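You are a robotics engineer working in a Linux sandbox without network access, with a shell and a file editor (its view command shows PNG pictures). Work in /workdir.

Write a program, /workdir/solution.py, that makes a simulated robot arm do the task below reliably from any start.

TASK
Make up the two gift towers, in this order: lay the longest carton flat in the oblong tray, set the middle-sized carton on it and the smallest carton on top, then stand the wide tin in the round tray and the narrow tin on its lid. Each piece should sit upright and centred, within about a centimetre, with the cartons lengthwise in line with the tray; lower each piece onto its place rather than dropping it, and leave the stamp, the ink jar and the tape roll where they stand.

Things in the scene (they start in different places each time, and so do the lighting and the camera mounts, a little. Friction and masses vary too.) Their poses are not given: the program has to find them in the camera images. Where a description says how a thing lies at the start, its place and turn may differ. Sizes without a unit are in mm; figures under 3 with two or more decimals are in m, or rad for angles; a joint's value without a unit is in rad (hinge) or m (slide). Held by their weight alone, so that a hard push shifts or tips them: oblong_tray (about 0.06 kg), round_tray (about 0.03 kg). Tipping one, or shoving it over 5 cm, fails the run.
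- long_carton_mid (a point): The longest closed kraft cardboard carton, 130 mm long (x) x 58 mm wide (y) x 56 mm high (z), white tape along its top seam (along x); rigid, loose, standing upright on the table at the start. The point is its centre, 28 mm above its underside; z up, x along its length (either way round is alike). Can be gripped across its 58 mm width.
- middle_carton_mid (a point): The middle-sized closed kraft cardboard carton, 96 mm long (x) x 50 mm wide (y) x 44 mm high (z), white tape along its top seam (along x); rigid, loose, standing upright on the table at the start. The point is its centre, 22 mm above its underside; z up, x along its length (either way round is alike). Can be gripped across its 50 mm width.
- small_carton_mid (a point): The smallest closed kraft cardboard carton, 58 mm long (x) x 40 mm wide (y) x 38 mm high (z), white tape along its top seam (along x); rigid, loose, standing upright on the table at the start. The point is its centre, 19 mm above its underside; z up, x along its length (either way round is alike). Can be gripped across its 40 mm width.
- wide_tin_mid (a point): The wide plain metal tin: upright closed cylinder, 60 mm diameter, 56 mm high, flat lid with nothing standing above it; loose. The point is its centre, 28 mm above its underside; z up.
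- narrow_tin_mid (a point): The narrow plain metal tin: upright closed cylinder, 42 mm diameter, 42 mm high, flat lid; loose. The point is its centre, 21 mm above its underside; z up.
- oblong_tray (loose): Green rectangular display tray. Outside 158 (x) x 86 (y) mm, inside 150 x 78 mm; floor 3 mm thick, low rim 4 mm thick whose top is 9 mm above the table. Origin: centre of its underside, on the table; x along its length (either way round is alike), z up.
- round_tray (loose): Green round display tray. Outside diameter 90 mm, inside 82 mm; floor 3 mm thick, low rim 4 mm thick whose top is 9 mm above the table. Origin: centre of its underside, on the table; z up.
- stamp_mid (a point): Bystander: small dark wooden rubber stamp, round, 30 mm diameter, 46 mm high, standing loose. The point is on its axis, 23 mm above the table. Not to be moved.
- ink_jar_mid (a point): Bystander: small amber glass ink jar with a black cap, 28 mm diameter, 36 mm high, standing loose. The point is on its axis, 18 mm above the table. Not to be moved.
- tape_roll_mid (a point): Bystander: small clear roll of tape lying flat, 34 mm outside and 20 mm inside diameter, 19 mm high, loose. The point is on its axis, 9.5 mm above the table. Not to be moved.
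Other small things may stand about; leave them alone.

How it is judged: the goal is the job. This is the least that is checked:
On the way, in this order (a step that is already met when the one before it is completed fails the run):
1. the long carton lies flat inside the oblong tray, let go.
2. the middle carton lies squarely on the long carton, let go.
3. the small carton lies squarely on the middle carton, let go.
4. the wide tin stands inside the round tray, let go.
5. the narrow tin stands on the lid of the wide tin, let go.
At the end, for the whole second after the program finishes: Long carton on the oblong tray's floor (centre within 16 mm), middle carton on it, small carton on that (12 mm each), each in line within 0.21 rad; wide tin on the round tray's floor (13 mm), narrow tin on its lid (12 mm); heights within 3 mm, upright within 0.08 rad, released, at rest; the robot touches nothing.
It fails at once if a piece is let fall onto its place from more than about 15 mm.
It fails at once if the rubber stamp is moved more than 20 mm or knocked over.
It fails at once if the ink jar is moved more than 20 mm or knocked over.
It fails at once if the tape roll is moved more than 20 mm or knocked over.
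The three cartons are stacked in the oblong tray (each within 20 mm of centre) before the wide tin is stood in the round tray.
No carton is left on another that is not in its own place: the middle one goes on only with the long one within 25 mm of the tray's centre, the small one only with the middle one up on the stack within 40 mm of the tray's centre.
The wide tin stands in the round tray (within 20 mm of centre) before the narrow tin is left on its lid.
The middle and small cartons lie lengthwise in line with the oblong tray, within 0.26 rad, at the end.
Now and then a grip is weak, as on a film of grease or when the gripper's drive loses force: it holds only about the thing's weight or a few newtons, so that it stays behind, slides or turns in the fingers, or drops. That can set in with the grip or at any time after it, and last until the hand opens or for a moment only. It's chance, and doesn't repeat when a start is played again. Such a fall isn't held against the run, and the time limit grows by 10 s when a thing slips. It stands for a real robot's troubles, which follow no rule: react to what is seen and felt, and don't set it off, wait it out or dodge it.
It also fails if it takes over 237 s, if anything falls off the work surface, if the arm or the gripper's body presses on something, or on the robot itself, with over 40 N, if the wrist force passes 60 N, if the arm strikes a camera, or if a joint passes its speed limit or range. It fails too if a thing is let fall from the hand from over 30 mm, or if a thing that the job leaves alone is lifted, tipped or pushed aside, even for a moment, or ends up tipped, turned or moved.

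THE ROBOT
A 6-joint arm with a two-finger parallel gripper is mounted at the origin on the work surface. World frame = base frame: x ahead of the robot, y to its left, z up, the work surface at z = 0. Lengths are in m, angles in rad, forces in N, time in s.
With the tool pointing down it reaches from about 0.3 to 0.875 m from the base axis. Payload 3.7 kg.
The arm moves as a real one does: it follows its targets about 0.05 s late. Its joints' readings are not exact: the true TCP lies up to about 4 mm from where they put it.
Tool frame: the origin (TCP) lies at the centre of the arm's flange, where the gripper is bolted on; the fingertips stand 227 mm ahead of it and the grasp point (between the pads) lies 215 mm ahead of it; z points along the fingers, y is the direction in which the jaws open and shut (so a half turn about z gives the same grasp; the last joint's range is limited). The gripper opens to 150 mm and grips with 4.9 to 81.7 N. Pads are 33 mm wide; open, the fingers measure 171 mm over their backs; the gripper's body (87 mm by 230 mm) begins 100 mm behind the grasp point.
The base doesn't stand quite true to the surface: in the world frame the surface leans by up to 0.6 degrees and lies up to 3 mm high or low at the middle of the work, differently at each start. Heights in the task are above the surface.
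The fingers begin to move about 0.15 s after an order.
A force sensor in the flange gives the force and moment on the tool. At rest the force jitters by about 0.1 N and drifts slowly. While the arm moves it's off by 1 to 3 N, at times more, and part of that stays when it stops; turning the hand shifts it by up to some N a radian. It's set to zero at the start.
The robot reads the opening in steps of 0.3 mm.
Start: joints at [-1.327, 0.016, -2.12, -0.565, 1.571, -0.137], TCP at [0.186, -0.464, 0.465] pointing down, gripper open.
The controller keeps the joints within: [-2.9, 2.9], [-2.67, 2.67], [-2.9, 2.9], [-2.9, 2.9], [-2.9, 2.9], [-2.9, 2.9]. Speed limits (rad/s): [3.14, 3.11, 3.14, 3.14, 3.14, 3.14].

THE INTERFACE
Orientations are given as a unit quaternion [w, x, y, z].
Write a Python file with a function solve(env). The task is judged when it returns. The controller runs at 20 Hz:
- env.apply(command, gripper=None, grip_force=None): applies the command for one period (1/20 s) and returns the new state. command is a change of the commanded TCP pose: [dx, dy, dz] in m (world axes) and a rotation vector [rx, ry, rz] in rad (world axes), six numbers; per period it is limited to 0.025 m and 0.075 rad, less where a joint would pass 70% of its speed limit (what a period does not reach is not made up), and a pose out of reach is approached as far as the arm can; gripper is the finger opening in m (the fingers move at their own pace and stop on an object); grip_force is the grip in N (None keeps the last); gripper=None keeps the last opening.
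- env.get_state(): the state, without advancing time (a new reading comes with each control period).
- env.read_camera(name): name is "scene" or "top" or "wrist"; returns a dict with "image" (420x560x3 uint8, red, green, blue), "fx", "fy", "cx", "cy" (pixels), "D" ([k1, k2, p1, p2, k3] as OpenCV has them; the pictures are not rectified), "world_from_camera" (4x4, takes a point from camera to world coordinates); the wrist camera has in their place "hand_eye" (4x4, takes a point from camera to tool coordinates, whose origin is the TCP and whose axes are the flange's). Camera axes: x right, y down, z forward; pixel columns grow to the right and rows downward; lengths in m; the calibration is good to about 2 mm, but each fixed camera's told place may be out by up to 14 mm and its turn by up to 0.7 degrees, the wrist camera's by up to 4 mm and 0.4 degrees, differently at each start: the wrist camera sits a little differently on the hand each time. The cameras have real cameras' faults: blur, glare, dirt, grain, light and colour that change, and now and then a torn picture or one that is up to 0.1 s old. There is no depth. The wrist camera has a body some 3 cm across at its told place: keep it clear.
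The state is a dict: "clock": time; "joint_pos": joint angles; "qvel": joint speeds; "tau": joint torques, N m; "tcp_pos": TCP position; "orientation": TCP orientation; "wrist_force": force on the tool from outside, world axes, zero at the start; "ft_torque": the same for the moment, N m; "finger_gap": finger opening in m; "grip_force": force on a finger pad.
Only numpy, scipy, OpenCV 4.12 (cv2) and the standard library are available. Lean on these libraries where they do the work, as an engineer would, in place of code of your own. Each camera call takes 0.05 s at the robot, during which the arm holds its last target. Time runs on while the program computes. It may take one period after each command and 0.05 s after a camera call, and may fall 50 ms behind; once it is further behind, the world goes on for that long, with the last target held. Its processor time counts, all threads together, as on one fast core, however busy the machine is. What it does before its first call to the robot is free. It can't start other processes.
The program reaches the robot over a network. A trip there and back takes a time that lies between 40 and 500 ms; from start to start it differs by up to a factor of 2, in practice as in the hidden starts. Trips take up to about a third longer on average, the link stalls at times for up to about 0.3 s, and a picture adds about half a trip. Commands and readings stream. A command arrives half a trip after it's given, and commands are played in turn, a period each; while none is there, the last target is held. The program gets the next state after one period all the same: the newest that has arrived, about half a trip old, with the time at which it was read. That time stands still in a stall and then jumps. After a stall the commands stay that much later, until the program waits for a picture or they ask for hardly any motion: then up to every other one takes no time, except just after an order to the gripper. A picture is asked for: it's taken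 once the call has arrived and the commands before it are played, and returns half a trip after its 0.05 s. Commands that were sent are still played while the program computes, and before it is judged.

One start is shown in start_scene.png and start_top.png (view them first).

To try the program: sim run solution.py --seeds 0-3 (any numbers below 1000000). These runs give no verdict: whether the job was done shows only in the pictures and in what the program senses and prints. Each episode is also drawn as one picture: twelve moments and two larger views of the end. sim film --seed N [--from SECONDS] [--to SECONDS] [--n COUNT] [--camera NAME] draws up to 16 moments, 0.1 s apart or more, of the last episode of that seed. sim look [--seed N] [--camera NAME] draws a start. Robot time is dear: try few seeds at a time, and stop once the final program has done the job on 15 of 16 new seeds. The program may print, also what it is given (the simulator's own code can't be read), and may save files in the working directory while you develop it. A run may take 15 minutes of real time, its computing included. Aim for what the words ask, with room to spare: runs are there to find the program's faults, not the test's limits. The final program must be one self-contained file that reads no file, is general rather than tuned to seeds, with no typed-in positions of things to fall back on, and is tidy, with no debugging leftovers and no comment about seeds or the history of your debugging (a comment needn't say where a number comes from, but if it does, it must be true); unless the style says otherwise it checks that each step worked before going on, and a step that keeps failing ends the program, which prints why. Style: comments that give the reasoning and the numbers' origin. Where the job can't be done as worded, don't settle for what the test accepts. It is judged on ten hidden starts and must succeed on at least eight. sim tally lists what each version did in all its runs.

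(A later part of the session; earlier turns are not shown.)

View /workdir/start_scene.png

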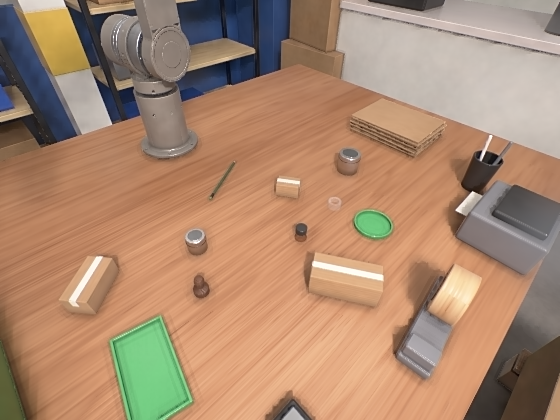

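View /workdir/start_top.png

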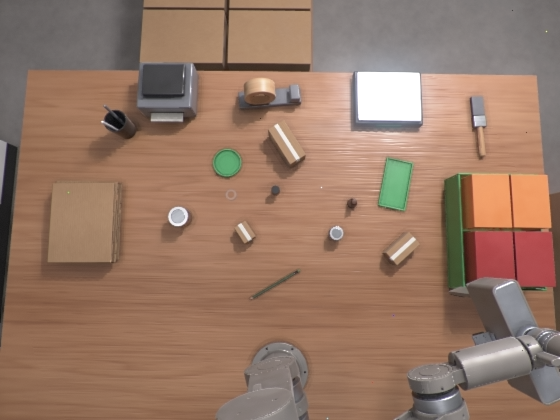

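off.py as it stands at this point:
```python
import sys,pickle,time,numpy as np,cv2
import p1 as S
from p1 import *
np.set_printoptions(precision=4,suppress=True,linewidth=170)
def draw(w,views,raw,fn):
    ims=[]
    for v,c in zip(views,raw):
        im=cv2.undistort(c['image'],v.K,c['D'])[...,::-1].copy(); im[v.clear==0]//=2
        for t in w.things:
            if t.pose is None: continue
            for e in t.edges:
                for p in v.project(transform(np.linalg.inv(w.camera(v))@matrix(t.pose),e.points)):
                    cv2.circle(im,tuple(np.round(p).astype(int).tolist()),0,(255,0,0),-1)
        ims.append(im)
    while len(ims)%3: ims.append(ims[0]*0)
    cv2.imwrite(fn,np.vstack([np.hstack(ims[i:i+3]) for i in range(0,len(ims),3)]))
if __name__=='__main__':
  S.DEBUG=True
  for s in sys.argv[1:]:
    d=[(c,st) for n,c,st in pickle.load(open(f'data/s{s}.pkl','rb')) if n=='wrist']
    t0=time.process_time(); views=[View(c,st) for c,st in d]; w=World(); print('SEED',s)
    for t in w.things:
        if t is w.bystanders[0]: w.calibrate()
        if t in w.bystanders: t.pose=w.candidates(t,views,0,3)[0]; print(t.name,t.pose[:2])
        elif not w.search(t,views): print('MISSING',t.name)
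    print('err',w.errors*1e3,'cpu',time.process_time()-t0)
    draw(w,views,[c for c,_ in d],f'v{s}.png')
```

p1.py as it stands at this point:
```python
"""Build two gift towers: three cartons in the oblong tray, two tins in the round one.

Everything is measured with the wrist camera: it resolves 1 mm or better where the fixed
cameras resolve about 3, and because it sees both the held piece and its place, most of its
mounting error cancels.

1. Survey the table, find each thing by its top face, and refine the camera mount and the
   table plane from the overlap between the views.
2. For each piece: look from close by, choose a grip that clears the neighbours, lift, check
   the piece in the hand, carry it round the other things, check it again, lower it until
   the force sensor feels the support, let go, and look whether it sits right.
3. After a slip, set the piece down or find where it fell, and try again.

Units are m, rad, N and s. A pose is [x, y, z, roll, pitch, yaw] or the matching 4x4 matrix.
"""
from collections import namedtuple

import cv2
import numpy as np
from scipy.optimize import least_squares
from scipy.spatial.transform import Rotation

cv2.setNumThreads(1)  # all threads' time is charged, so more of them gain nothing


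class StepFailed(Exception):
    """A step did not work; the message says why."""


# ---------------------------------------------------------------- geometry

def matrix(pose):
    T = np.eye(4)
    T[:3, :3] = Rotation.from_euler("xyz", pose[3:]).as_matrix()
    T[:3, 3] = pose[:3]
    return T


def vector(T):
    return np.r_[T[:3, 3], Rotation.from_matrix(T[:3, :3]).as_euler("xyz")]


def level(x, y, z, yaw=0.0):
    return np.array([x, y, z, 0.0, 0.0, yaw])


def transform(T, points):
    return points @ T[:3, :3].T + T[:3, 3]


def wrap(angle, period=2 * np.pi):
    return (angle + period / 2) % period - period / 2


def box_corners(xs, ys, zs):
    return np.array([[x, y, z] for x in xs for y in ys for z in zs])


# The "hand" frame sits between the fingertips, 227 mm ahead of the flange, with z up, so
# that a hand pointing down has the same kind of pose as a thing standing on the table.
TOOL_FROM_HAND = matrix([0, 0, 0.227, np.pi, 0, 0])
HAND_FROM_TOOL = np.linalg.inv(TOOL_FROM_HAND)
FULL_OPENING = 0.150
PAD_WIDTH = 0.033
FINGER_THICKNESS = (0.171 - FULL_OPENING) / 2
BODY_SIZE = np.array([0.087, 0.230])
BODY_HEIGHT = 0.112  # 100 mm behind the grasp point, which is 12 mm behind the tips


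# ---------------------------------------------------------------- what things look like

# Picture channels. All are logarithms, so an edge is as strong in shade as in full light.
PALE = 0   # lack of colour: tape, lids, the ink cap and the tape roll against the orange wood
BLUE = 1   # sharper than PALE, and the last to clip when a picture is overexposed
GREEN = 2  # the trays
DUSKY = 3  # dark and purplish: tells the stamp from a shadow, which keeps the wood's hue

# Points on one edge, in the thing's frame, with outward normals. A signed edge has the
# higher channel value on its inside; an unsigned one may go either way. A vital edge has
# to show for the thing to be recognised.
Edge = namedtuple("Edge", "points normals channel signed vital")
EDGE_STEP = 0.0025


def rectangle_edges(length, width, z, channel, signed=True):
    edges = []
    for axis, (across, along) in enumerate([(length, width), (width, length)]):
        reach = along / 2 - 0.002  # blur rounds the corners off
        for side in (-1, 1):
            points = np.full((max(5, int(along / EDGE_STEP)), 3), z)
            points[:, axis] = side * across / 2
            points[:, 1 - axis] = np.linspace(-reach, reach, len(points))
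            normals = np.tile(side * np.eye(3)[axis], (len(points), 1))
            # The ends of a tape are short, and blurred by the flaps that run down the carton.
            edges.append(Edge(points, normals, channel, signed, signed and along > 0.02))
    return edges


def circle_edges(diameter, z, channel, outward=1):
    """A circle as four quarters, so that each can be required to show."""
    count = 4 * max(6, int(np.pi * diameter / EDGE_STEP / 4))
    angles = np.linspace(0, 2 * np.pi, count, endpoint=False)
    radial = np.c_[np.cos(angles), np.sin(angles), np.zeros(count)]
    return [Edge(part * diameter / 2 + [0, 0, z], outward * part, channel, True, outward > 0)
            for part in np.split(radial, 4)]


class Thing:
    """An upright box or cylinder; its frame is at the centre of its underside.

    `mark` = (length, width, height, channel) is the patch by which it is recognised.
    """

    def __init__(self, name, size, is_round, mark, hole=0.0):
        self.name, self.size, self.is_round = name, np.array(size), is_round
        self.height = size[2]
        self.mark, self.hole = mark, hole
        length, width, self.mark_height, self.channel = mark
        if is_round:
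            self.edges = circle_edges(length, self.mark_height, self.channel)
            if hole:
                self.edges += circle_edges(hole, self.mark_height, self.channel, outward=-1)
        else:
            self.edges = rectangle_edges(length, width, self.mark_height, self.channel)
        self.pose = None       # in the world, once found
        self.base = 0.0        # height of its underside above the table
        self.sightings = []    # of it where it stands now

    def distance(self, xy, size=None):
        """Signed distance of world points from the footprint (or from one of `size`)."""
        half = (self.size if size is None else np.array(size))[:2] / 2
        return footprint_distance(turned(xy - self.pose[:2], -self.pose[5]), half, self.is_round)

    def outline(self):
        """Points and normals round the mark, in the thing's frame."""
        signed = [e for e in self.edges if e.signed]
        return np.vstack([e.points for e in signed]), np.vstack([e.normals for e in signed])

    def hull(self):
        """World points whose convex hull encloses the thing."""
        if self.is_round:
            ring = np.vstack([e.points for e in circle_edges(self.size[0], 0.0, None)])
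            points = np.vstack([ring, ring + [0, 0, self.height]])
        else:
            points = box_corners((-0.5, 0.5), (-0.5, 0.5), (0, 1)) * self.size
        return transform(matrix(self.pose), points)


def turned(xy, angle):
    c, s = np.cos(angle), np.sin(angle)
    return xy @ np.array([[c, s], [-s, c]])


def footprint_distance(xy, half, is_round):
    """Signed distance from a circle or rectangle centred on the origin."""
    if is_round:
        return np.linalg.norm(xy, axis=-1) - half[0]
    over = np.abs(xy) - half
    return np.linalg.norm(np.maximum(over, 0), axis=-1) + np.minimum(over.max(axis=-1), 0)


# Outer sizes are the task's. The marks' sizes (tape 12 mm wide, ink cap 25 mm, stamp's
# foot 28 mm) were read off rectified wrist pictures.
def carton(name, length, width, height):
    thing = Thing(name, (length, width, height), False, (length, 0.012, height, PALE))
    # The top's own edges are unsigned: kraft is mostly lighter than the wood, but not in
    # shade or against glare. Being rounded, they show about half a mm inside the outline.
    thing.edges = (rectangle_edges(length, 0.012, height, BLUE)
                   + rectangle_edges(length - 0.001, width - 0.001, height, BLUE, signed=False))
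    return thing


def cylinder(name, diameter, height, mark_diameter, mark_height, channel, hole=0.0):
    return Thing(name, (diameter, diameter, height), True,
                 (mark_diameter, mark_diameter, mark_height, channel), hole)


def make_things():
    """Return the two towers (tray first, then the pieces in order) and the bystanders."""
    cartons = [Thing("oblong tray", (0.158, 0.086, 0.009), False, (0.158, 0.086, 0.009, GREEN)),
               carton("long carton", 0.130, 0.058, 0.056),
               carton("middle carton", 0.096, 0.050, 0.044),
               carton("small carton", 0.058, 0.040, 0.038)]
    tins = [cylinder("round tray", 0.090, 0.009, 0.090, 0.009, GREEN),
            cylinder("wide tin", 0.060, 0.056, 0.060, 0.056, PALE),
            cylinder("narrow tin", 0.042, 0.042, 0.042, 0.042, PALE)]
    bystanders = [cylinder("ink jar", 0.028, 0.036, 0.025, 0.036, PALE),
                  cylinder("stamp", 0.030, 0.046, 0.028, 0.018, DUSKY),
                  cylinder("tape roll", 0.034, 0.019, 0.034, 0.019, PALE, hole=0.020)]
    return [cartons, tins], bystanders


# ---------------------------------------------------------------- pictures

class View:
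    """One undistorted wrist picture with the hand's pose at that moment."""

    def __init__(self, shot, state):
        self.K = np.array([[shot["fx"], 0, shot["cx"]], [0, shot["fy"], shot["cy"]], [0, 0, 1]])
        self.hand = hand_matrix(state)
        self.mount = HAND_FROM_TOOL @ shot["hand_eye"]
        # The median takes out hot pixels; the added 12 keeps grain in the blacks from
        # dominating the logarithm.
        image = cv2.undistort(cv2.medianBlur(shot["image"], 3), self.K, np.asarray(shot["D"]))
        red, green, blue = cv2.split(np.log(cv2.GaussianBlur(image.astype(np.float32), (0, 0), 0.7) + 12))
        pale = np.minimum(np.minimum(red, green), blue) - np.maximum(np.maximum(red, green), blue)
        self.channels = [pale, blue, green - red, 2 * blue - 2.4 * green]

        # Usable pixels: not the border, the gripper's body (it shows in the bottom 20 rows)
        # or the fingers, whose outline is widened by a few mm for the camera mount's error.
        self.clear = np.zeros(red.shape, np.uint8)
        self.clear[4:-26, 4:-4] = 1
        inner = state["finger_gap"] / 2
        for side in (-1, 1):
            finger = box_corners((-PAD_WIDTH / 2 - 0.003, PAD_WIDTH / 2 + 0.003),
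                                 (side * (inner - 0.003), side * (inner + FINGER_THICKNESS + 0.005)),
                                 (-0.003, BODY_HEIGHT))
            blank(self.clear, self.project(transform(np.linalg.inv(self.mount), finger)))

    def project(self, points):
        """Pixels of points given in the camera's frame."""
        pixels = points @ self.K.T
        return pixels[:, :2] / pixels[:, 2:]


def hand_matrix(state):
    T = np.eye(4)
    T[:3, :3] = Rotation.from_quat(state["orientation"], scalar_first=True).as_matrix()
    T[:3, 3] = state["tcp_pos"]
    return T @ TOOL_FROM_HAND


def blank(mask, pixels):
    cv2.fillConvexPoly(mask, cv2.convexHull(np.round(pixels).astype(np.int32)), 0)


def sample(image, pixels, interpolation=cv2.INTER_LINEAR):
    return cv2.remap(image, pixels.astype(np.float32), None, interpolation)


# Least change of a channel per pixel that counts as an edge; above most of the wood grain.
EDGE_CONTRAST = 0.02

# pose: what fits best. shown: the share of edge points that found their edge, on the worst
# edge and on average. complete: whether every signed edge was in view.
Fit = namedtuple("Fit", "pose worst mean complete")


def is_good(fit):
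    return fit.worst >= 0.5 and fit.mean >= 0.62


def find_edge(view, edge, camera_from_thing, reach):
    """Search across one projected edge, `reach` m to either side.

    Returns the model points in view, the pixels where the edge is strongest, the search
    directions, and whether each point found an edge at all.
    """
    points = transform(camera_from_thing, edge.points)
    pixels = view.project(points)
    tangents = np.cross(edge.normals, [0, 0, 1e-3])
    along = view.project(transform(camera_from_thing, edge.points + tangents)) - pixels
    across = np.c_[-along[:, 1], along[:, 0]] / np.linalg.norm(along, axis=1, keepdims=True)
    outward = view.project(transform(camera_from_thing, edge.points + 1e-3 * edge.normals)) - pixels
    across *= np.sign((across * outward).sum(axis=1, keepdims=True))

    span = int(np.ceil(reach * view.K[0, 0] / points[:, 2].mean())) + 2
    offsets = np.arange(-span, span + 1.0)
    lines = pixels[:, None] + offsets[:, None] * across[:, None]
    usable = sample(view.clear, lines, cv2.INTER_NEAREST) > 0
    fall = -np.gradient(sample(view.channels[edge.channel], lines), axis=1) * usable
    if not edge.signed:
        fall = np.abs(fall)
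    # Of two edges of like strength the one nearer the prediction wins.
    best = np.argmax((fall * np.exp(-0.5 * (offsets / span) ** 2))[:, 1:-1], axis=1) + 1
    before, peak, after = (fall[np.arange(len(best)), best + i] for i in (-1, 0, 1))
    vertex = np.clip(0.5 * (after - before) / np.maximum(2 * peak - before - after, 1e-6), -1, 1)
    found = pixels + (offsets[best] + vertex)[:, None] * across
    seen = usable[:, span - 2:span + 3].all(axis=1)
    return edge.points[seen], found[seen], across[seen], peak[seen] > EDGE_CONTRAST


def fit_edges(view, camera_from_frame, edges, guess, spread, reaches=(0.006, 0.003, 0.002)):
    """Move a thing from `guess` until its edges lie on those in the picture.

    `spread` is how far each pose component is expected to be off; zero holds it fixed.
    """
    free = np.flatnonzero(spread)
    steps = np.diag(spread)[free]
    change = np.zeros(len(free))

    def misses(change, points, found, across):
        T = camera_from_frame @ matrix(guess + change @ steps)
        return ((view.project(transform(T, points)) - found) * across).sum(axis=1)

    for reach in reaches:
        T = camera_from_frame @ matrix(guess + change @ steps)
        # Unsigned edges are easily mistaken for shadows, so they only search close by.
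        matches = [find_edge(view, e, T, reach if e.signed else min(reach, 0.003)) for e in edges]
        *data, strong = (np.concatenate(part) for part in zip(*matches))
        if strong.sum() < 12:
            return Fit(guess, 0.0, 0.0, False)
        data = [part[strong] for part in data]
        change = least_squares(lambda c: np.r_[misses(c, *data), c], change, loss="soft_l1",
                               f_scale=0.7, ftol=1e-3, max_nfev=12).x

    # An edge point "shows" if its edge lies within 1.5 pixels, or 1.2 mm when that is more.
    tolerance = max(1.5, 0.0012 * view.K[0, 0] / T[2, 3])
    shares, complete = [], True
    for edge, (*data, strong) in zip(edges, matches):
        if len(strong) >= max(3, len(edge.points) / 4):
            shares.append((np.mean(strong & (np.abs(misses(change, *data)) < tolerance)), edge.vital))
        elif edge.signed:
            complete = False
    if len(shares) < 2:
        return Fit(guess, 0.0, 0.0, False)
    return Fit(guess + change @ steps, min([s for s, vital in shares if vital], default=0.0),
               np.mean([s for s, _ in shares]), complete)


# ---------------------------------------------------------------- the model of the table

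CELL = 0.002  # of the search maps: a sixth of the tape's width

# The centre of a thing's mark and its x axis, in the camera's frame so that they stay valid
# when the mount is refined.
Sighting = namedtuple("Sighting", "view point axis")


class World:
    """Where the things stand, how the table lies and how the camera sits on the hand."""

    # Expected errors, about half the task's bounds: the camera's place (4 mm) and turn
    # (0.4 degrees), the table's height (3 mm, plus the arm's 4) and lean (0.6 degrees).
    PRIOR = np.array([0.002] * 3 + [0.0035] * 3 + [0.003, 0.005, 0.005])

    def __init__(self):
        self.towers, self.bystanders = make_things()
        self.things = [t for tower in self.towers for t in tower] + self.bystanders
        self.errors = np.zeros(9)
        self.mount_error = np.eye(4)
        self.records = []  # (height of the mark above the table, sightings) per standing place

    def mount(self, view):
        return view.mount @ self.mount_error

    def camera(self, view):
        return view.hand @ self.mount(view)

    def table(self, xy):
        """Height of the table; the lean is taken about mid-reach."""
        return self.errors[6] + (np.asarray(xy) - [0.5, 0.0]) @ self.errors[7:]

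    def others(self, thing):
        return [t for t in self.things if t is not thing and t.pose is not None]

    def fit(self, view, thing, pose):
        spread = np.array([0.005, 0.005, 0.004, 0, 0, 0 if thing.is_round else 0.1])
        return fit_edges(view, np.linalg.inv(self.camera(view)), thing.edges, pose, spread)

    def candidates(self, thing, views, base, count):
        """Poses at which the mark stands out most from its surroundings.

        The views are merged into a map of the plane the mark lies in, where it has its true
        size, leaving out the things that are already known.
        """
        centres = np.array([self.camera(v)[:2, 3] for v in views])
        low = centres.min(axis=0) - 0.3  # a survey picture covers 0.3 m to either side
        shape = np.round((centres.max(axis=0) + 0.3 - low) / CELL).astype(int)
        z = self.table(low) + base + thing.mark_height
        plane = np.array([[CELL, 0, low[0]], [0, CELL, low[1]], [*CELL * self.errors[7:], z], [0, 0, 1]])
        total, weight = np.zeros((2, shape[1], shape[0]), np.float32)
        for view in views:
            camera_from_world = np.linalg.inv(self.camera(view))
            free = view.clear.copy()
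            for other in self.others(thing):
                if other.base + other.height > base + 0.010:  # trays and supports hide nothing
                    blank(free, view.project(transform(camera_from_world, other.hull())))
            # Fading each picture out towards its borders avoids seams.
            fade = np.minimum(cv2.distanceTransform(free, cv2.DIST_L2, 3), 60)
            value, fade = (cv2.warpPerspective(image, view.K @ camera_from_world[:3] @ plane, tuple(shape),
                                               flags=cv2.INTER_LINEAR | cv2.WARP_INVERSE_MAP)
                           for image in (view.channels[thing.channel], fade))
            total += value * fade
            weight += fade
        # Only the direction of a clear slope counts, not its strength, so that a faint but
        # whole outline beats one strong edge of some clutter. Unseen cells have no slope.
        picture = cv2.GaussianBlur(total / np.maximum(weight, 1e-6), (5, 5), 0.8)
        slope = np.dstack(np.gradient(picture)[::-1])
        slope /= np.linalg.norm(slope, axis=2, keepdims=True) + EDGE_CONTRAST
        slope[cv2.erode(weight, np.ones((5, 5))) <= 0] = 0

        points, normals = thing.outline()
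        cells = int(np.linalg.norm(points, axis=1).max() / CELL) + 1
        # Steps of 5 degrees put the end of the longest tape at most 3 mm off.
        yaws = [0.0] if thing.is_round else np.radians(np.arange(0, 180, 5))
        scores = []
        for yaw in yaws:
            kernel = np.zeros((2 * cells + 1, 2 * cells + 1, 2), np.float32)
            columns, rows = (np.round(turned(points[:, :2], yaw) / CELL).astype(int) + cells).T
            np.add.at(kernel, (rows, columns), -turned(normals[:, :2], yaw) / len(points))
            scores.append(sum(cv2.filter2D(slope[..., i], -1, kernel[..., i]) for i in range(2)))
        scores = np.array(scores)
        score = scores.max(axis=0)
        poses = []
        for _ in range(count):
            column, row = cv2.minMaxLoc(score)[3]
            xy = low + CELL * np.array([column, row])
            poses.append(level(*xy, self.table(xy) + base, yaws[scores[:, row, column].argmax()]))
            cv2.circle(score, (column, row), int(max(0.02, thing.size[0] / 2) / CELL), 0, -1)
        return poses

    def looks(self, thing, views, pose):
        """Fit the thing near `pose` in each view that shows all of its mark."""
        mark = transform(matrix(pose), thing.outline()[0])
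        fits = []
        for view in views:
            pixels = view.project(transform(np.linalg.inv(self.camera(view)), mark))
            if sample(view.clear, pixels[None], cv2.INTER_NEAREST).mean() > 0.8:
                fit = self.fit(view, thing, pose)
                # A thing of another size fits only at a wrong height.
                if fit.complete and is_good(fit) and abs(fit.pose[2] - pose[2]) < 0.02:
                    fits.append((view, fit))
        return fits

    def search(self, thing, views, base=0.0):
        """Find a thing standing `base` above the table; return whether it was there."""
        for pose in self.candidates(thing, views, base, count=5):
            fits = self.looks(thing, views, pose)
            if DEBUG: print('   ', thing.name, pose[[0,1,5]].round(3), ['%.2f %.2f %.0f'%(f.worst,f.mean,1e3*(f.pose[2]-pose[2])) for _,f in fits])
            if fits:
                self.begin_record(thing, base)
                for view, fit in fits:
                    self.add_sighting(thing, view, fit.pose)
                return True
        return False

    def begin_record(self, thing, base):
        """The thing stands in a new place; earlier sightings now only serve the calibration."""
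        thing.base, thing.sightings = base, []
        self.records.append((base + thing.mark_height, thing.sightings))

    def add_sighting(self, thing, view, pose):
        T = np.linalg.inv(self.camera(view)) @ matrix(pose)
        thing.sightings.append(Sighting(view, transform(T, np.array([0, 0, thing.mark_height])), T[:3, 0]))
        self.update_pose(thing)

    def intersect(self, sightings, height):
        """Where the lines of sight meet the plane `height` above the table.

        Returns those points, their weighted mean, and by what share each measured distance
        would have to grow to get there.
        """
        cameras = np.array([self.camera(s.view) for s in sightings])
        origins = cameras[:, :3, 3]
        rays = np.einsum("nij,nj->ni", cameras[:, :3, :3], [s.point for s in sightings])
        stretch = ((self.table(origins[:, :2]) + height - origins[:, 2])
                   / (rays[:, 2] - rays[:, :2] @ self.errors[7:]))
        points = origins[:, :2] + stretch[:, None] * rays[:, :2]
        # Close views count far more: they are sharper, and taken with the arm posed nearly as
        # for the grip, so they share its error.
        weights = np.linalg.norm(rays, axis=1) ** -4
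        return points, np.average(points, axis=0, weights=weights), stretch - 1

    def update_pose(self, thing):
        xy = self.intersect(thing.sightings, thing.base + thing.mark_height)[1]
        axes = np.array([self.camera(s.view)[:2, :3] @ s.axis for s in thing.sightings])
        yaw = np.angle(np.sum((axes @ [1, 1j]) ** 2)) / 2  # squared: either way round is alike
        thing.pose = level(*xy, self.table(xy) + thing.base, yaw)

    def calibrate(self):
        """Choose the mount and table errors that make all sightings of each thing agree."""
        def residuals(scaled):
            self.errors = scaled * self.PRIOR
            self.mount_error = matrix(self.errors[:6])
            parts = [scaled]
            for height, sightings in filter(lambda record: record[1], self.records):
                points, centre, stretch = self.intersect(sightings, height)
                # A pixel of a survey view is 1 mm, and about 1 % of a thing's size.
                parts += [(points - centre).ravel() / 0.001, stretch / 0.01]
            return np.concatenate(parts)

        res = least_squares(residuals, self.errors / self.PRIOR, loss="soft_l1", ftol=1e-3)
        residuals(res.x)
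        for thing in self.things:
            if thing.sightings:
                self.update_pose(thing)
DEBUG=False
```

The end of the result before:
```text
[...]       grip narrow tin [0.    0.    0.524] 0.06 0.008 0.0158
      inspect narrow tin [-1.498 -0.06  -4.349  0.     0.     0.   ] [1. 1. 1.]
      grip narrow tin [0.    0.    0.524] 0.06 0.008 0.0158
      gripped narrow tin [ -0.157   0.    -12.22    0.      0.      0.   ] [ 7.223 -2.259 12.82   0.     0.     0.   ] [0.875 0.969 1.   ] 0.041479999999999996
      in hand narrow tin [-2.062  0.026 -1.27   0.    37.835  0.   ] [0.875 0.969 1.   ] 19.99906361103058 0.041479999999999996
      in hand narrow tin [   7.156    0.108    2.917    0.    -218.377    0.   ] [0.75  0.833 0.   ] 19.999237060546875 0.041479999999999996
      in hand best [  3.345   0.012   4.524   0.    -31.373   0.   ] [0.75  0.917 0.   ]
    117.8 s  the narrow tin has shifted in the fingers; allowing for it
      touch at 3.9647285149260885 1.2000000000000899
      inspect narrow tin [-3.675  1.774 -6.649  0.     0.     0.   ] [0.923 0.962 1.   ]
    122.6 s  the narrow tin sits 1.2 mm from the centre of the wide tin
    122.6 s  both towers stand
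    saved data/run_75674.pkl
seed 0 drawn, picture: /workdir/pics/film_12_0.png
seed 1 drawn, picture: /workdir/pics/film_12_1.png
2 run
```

```bash
cd /workdir; python3 -c "
import pickle,cv2,numpy as np
ims=[]
for f in ['88850','75674']:
  sh,st=pickle.load(open('data/run_%s.pkl'%f,'rb'))
  k=[i for i,(c,s) in enumerate(sh) if s['finger_gap']<.043]
  print(k)
  for i in k:
    im=cv2.resize(sh[i][0]['image'][190:,110:310,::-1],None,fx=1.6,fy=1.6); cv2.putText(im,'%d %.1f'%(i,sh[i][1]['clock']),(5,25),0,.8,(255,0,0),2); ims.append(im)
while len(ims)%6: ims.append(ims[0]*0)
cv2.imwrite('m0.png',np.vstack([np.hstack(ims[i:i+6]) for i in range(0,len(ims),6)]))"
```

View /workdir/m0.png

```text
[21, 22, 23, 32, 33, 38, 39, 40]
[21, 22, 26, 27, 28, 38, 39, 40]
```

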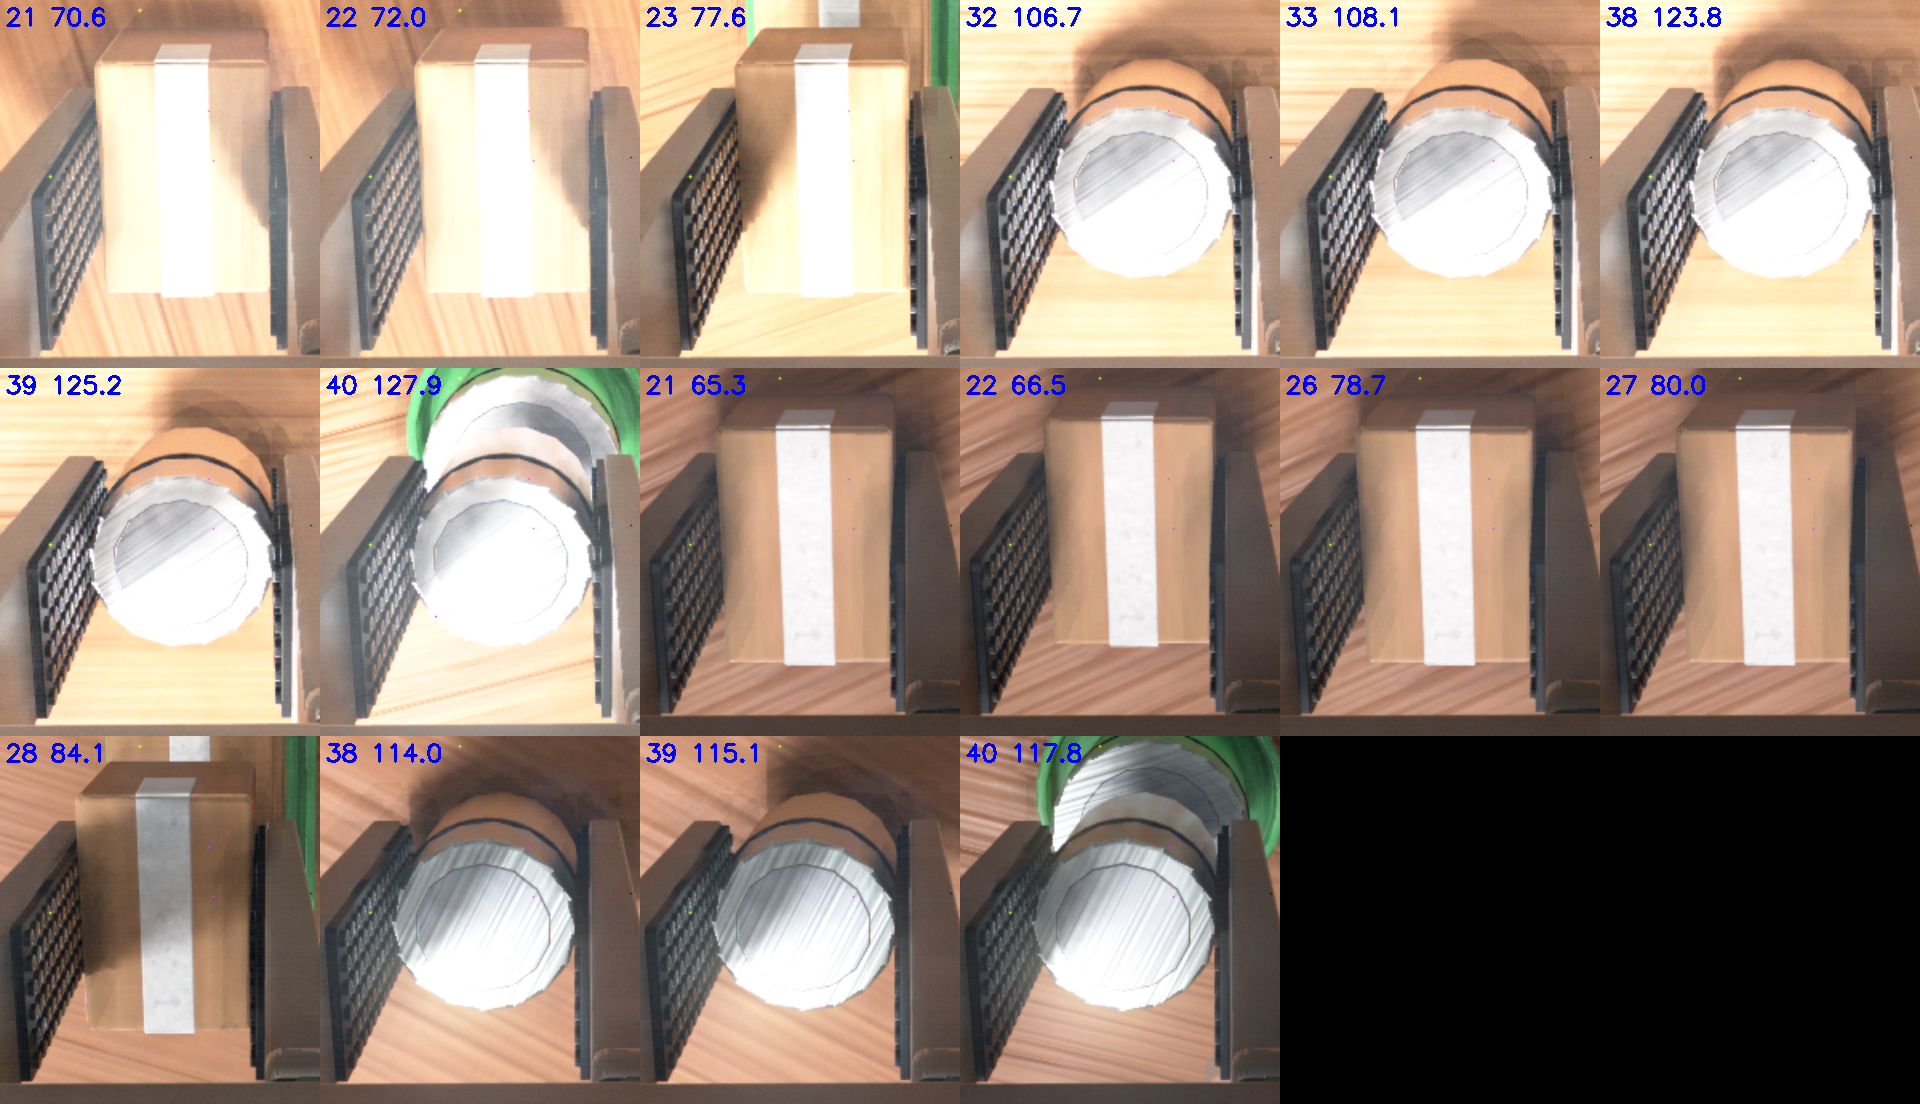

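```bash
cd /workdir; python3 - <<'E'
def rep(a,b):
    global s
    assert a in s,a
    s=s.replace(a,b)
s=open('p1.py').read()
rep('''BLUE = 1   # sharper than PALE, and the last to clip when a picture is overexposed''','''WHITE = 1  # PALE plus brightness: sharper, and not fooled by the black seam below a tin's lid''')
rep("[pale, blue, green - red","[pale, pale + blue, green - red")
rep("height, BLUE","height, WHITE")
rep('''def cylinder(name, diameter''','''def tin(name, diameter, height):
    thing = cylinder(name, diameter, height, diameter, height, PALE)
    thing.edges = circle_edges(diameter, height, WHITE)
    return thing


def cylinder(name, diameter''')
rep('cylinder("wide tin", 0.060, 0.056, 0.060, 0.056, PALE)','tin("wide tin", 0.060, 0.056)')
rep('cylinder("narrow tin", 0.042, 0.042, 0.042, 0.042, PALE)','tin("narrow tin", 0.042, 0.042)')
rep('''        change = least_squares(lambda c: np.r_[misses(c, *data), c], change, loss="soft_l1",
                               f_scale=0.7, ftol=1e-3, max_nfev=12).x
''','''        # The arctangent lets go of points that miss by much of the reach. Neighbouring points
        # err alike, so about ten of them count as one against the guess: hence the 3.
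        scale = max(0.8, reach * view.K[0, 0] / T[2, 3] / 3)
        change = least_squares(lambda c: np.r_[scale * np.arctan(misses(c, *data) / scale), 3 * c],
                               change, ftol=1e-3, max_nfev=12).x
''')
open('p1.py','w').write(s)
E
cat > inh.py <<'E'
import pickle,sys,glob,os
from p1 import *
np.set_printoptions(precision=2,suppress=True,linewidth=170)
for fn in sorted(glob.glob('data/run_*.pkl')) if len(sys.argv)<2 else sys.argv[1:]:
    sh,st=pickle.load(open(fn,'rb')); print(fn)
    err=pickle.load(open(fn+'k','rb'))[1] if os.path.exists(fn+'k') else np.array([-0.329,-2.211,-0.026,2.474,-1.27,-5.878])*1e-3
    w=World(); ref=None
    for i,(c,s) in enumerate(sh):
        t=[t for t in w.things[1:4]+w.things[5:7] if abs(t.size[1]-s['finger_gap'])<.0009]
        if not t: ref=None; continue
        t=t[0]; v=View(c,s); C=np.linalg.inv(v.mount@matrix(err[:6]))
        if ref is None:
            g=level(0,0,-.0122); f=fit_edges(v,C,t.edges,g,np.array([.002,.002,.002,0,0,0 if t.is_round else .02]),(.004,.002)); ref=f.pose; print(' ',i,t.name,(f.pose-g)*1e3,np.array(f[1:]))
        else:
            f=fit_edges(v,C,t.edges,ref,np.array([.004,.0001,.006,0,.1,0]),(.002,.002)); print('       ',i,(f.pose-ref)[[0,2,4]]*1e3,np.array(f[1:]))
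E
python3 inh.py; python3 off.py 0 2 5 13| grep -v '\[\]$'
```

```text
data/run_50047.pkl
  12 long carton [ 2.64 -0.34  0.57  0.    0.    4.  ] [0.97 0.78 0.  ]
        13 [0.06 0.22 2.12] [0.97 0.82 0.  ]
        14 [ 0.38  0.33 -1.12] [0.97 0.61 0.  ]
  17 middle carton [-2.23 -0.39  0.4   0.    0.    2.73] [1.   0.86 0.  ]
        18 [-0.11  0.01  0.55] [1.   0.86 0.  ]
        19 [-0.01 -0.07 -0.28] [1.   0.82 0.  ]
        20 [-0.07 -0.09 -0.08] [1.   0.82 0.  ]
  24 small carton [-0.22 -0.52  1.92  0.    0.    3.19] [1.   0.99 1.  ]
        25 [-0.56  0.17 16.35] [1.   0.97 1.  ]
        26 [-0.88  0.01 23.82] [1.   0.93 1.  ]
  31 wide tin [-1.86 -0.29 -1.59  0.    0.    0.  ] [1. 1. 0.]
        32 [  0.45  -1.11 -14.5 ] [1. 1. 0.]
        33 [ 0.22 -1.04 -9.5 ] [1. 1. 0.]
  36 narrow tin [-1.17 -0.1  -0.97  0.    0.    0.  ] [0.86 0.96 1.  ]
        37 [  0.4   -1.9  -39.04] [1. 1. 1.]
        38 [  0.19  -2.2  -36.4 ] [1. 1. 1.]
data/run_75674.pkl
  11 long carton [-1.26 -0.25  0.6   0.    0.   -1.01] [1.   0.97 0.  ]
        12 [ 0.19  0.01 -3.16] [1.   0.98 0.  ]
        13 [ 0.51  0.43 -5.8 ] [1.  0.9 0. ]
  16 middle carton [-1.24 -0.4   1.01  0.    0.   -1.4 ] [1. 1. 0.]
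        17 [ 0.39  0.08 -8.03] [1. 1. 0.]
        18 [ 1.14  0.62 -1.59] [1.   0.74 0.  ]
  21 small carton [-0.11 -0.46  1.09  0.    0.    2.44] [1.   0.89 1.  ]
        22 [-0.06 -7.99  8.68] [0.96 0.82 1.  ]
  26 small carton [-0.11 -0.44  1.    0.    0.    2.22] [1.  0.9 1. ]
        27 [-0.35  0.12 11.57] [1.   0.89 1.  ]
        28 [-0.3   0.45 19.88] [1.   0.87 1.  ]
  33 wide tin [-1.29  0.62 -1.28  0.    0.    0.  ] [0.67 0.89 0.  ]
        34 [-0.72 -2.19 -4.02] [1. 1. 0.]
        35 [-0.58 -2.18 -5.14] [1. 1. 0.]
  38 narrow tin [-1.19  0.86 -0.66  0.    0.    0.  ] [0.75 0.94 1.  ]
        39 [ -0.29  -2.68 -23.68] [1. 1. 1.]
        40 [ -0.21  -2.73 -27.52] [1. 1. 1.]
data/run_88850.pkl
  11 long carton [-0.32 -1.71 -1.05  0.    0.    4.76] [1.   0.73 0.  ]
        12 [-0.1   0.    3.56] [1.   0.73 0.  ]
        13 [-2.13  0.04  8.4 ] [1.   0.91 0.  ]
  16 middle carton [ 1.94 -1.66  0.48  0.    0.    2.25] [0.97 0.66 0.  ]
        17 [2.62 0.39 2.72] [0.97 0.95 0.  ]
        18 [-0.57 -0.02  4.88] [0.82 0.78 0.  ]
  21 small carton [ 0.37 -2.07 -0.28  0.    0.    5.45] [1.   0.94 1.  ]
        22 [ 0.13  0.03 -2.48] [1.   0.92 1.  ]
        23 [ 0.37  0.32 -3.65] [1.   0.94 1.  ]
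  27 wide tin [-1.17 -1.28 -1.48  0.    0.    0.  ] [0.6  0.87 0.  ]
        28 [ -0.11  -2.31 -10.61] [1. 1. 1.]
        29 [  0.14  -1.49 -12.57] [1. 1. 1.]
  32 narrow tin [-1.12 -0.74 -0.99  0.    0.    0.  ] [0.6 0.9 1. ]
        33 [ -0.66  -2.89 -19.02] [1. 1. 1.]
  38 narrow tin [-1.13 -0.73 -0.94  0.    0.    0.  ] [0.6 0.9 1. ]
        39 [ -0.69  -2.94 -19.57] [1. 1. 1.]
        40 [ -0.75  -3.02 -21.32] [1. 1. 1.]
SEED 0
    oblong tray [0.594 0.147 2.793] ['1.00 1.00 9', '1.00 1.00 9']
    long carton [ 0.474 -0.147  0.611] ['0.94 0.87 5', '0.98 0.96 5', '1.00 0.85 4', '0.73 0.92 5']
    middle carton [0.41  0.241 1.833] ['1.00 0.82 4']
    small carton [ 0.336 -0.249  1.309] ['1.00 0.82 2']
    round tray [ 0.688 -0.123  0.   ] ['1.00 1.00 3', '1.00 1.00 4']
    wide tin [0.576 0.015 0.   ] ['1.00 1.00 2', '1.00 1.00 2']
    narrow tin [ 0.712 -0.023  0.   ] ['1.00 1.00 1']
ink jar [ 0.5094 -0.0333]
stamp [0.4794 0.3027]
tape roll [ 0.5274 -0.2173]
err [ 0.567  -0.9922  0.975   1.6345  0.5037  0.3525  2.5545 -1.138  -0.88  ] cpu 2.906336271
SEED 2
    oblong tray [0.558 0.345 2.88 ] ['1.00 1.00 5']
    long carton [ 0.586 -0.079  0.349] ['1.00 0.78 3', '1.00 0.88 2']
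    middle carton [ 0.316 -0.367  0.   ] ['1.00 0.70 -0']
    small carton [0.502 0.099 2.967] ['1.00 0.98 1', '1.00 0.84 1', '1.00 0.76 1', '1.00 0.97 1', '1.00 0.84 3']
    round tray [ 0.684 -0.221  0.   ] ['1.00 1.00 1', '1.00 1.00 -0']
    wide tin [0.458 0.021 0.   ] ['1.00 1.00 -1', '1.00 1.00 -2']
    narrow tin [0.444 0.263 0.   ] ['1.00 1.00 -1']
ink jar [0.4679 0.1698]
stamp [ 0.5339 -0.2142]
tape roll [0.5419 0.0018]
err [-0.4985 -1.4144 -0.0416  2.1927  0.6021 -5.5518 -0.0114  0.0699  2.3703] cpu 3.1633194730000005
SEED 5
    oblong tray [ 0.635 -0.151  2.967] ['1.00 1.00 4']
    long carton [0.609 0.049 0.96 ] ['1.00 0.84 3', '1.00 0.99 5', '1.00 0.99 3']
    middle carton [ 0.447 -0.019  0.524] ['1.00 1.00 3', '1.00 0.82 2']
    small carton [ 0.439 -0.281  2.094] ['1.00 0.96 2']
    round tray [0.675 0.173 0.   ] ['1.00 1.00 2', '1.00 1.00 3']
    wide tin [0.471 0.203 0.   ] ['1.00 1.00 -0', '0.50 0.75 0', '1.00 1.00 -2']
    narrow tin [0.523 0.393 0.   ] ['1.00 1.00 -0']
ink jar [ 0.5431 -0.0824]
stamp [0.5331 0.1616]
tape roll [0.5151 0.0536]
err [-0.3324  1.3827  0.8649 -0.2305  0.3361 -3.9221  0.4186  0.9041 -1.2566] cpu 3.1984940809999998
SEED 13
    oblong tray [ 0.706 -0.133  2.967] ['1.00 1.00 6', '1.00 1.00 6']
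    long carton [ 0.434 -0.195  1.134] ['1.00 0.86 5', '1.00 0.89 3', '1.00 0.97 7']
    middle carton [0.392 0.285 2.967] ['1.00 0.94 4']
    small carton [0.49  0.191 0.436] ['1.00 0.67 1', '1.00 0.68 2', '1.00 0.75 2', '1.00 0.93 4']
    round tray [0.612 0.329 0.   ] ['1.00 1.00 3']
    wide tin [0.668 0.075 0.   ] ['1.00 1.00 2', '1.00 1.00 0']
    narrow tin [ 0.504 -0.299  0.   ] ['1.00 1.00 0', '1.00 1.00 -0']
ink jar [0.5507 0.1402]
stamp [ 0.6167 -0.0858]
tape roll [0.5127 0.0062]
err [-0.8697 -0.254   0.8462 -0.041  -4.2183 -4.817   2.1038 -0.8423  0.4695] cpu 3.129721956000001
```

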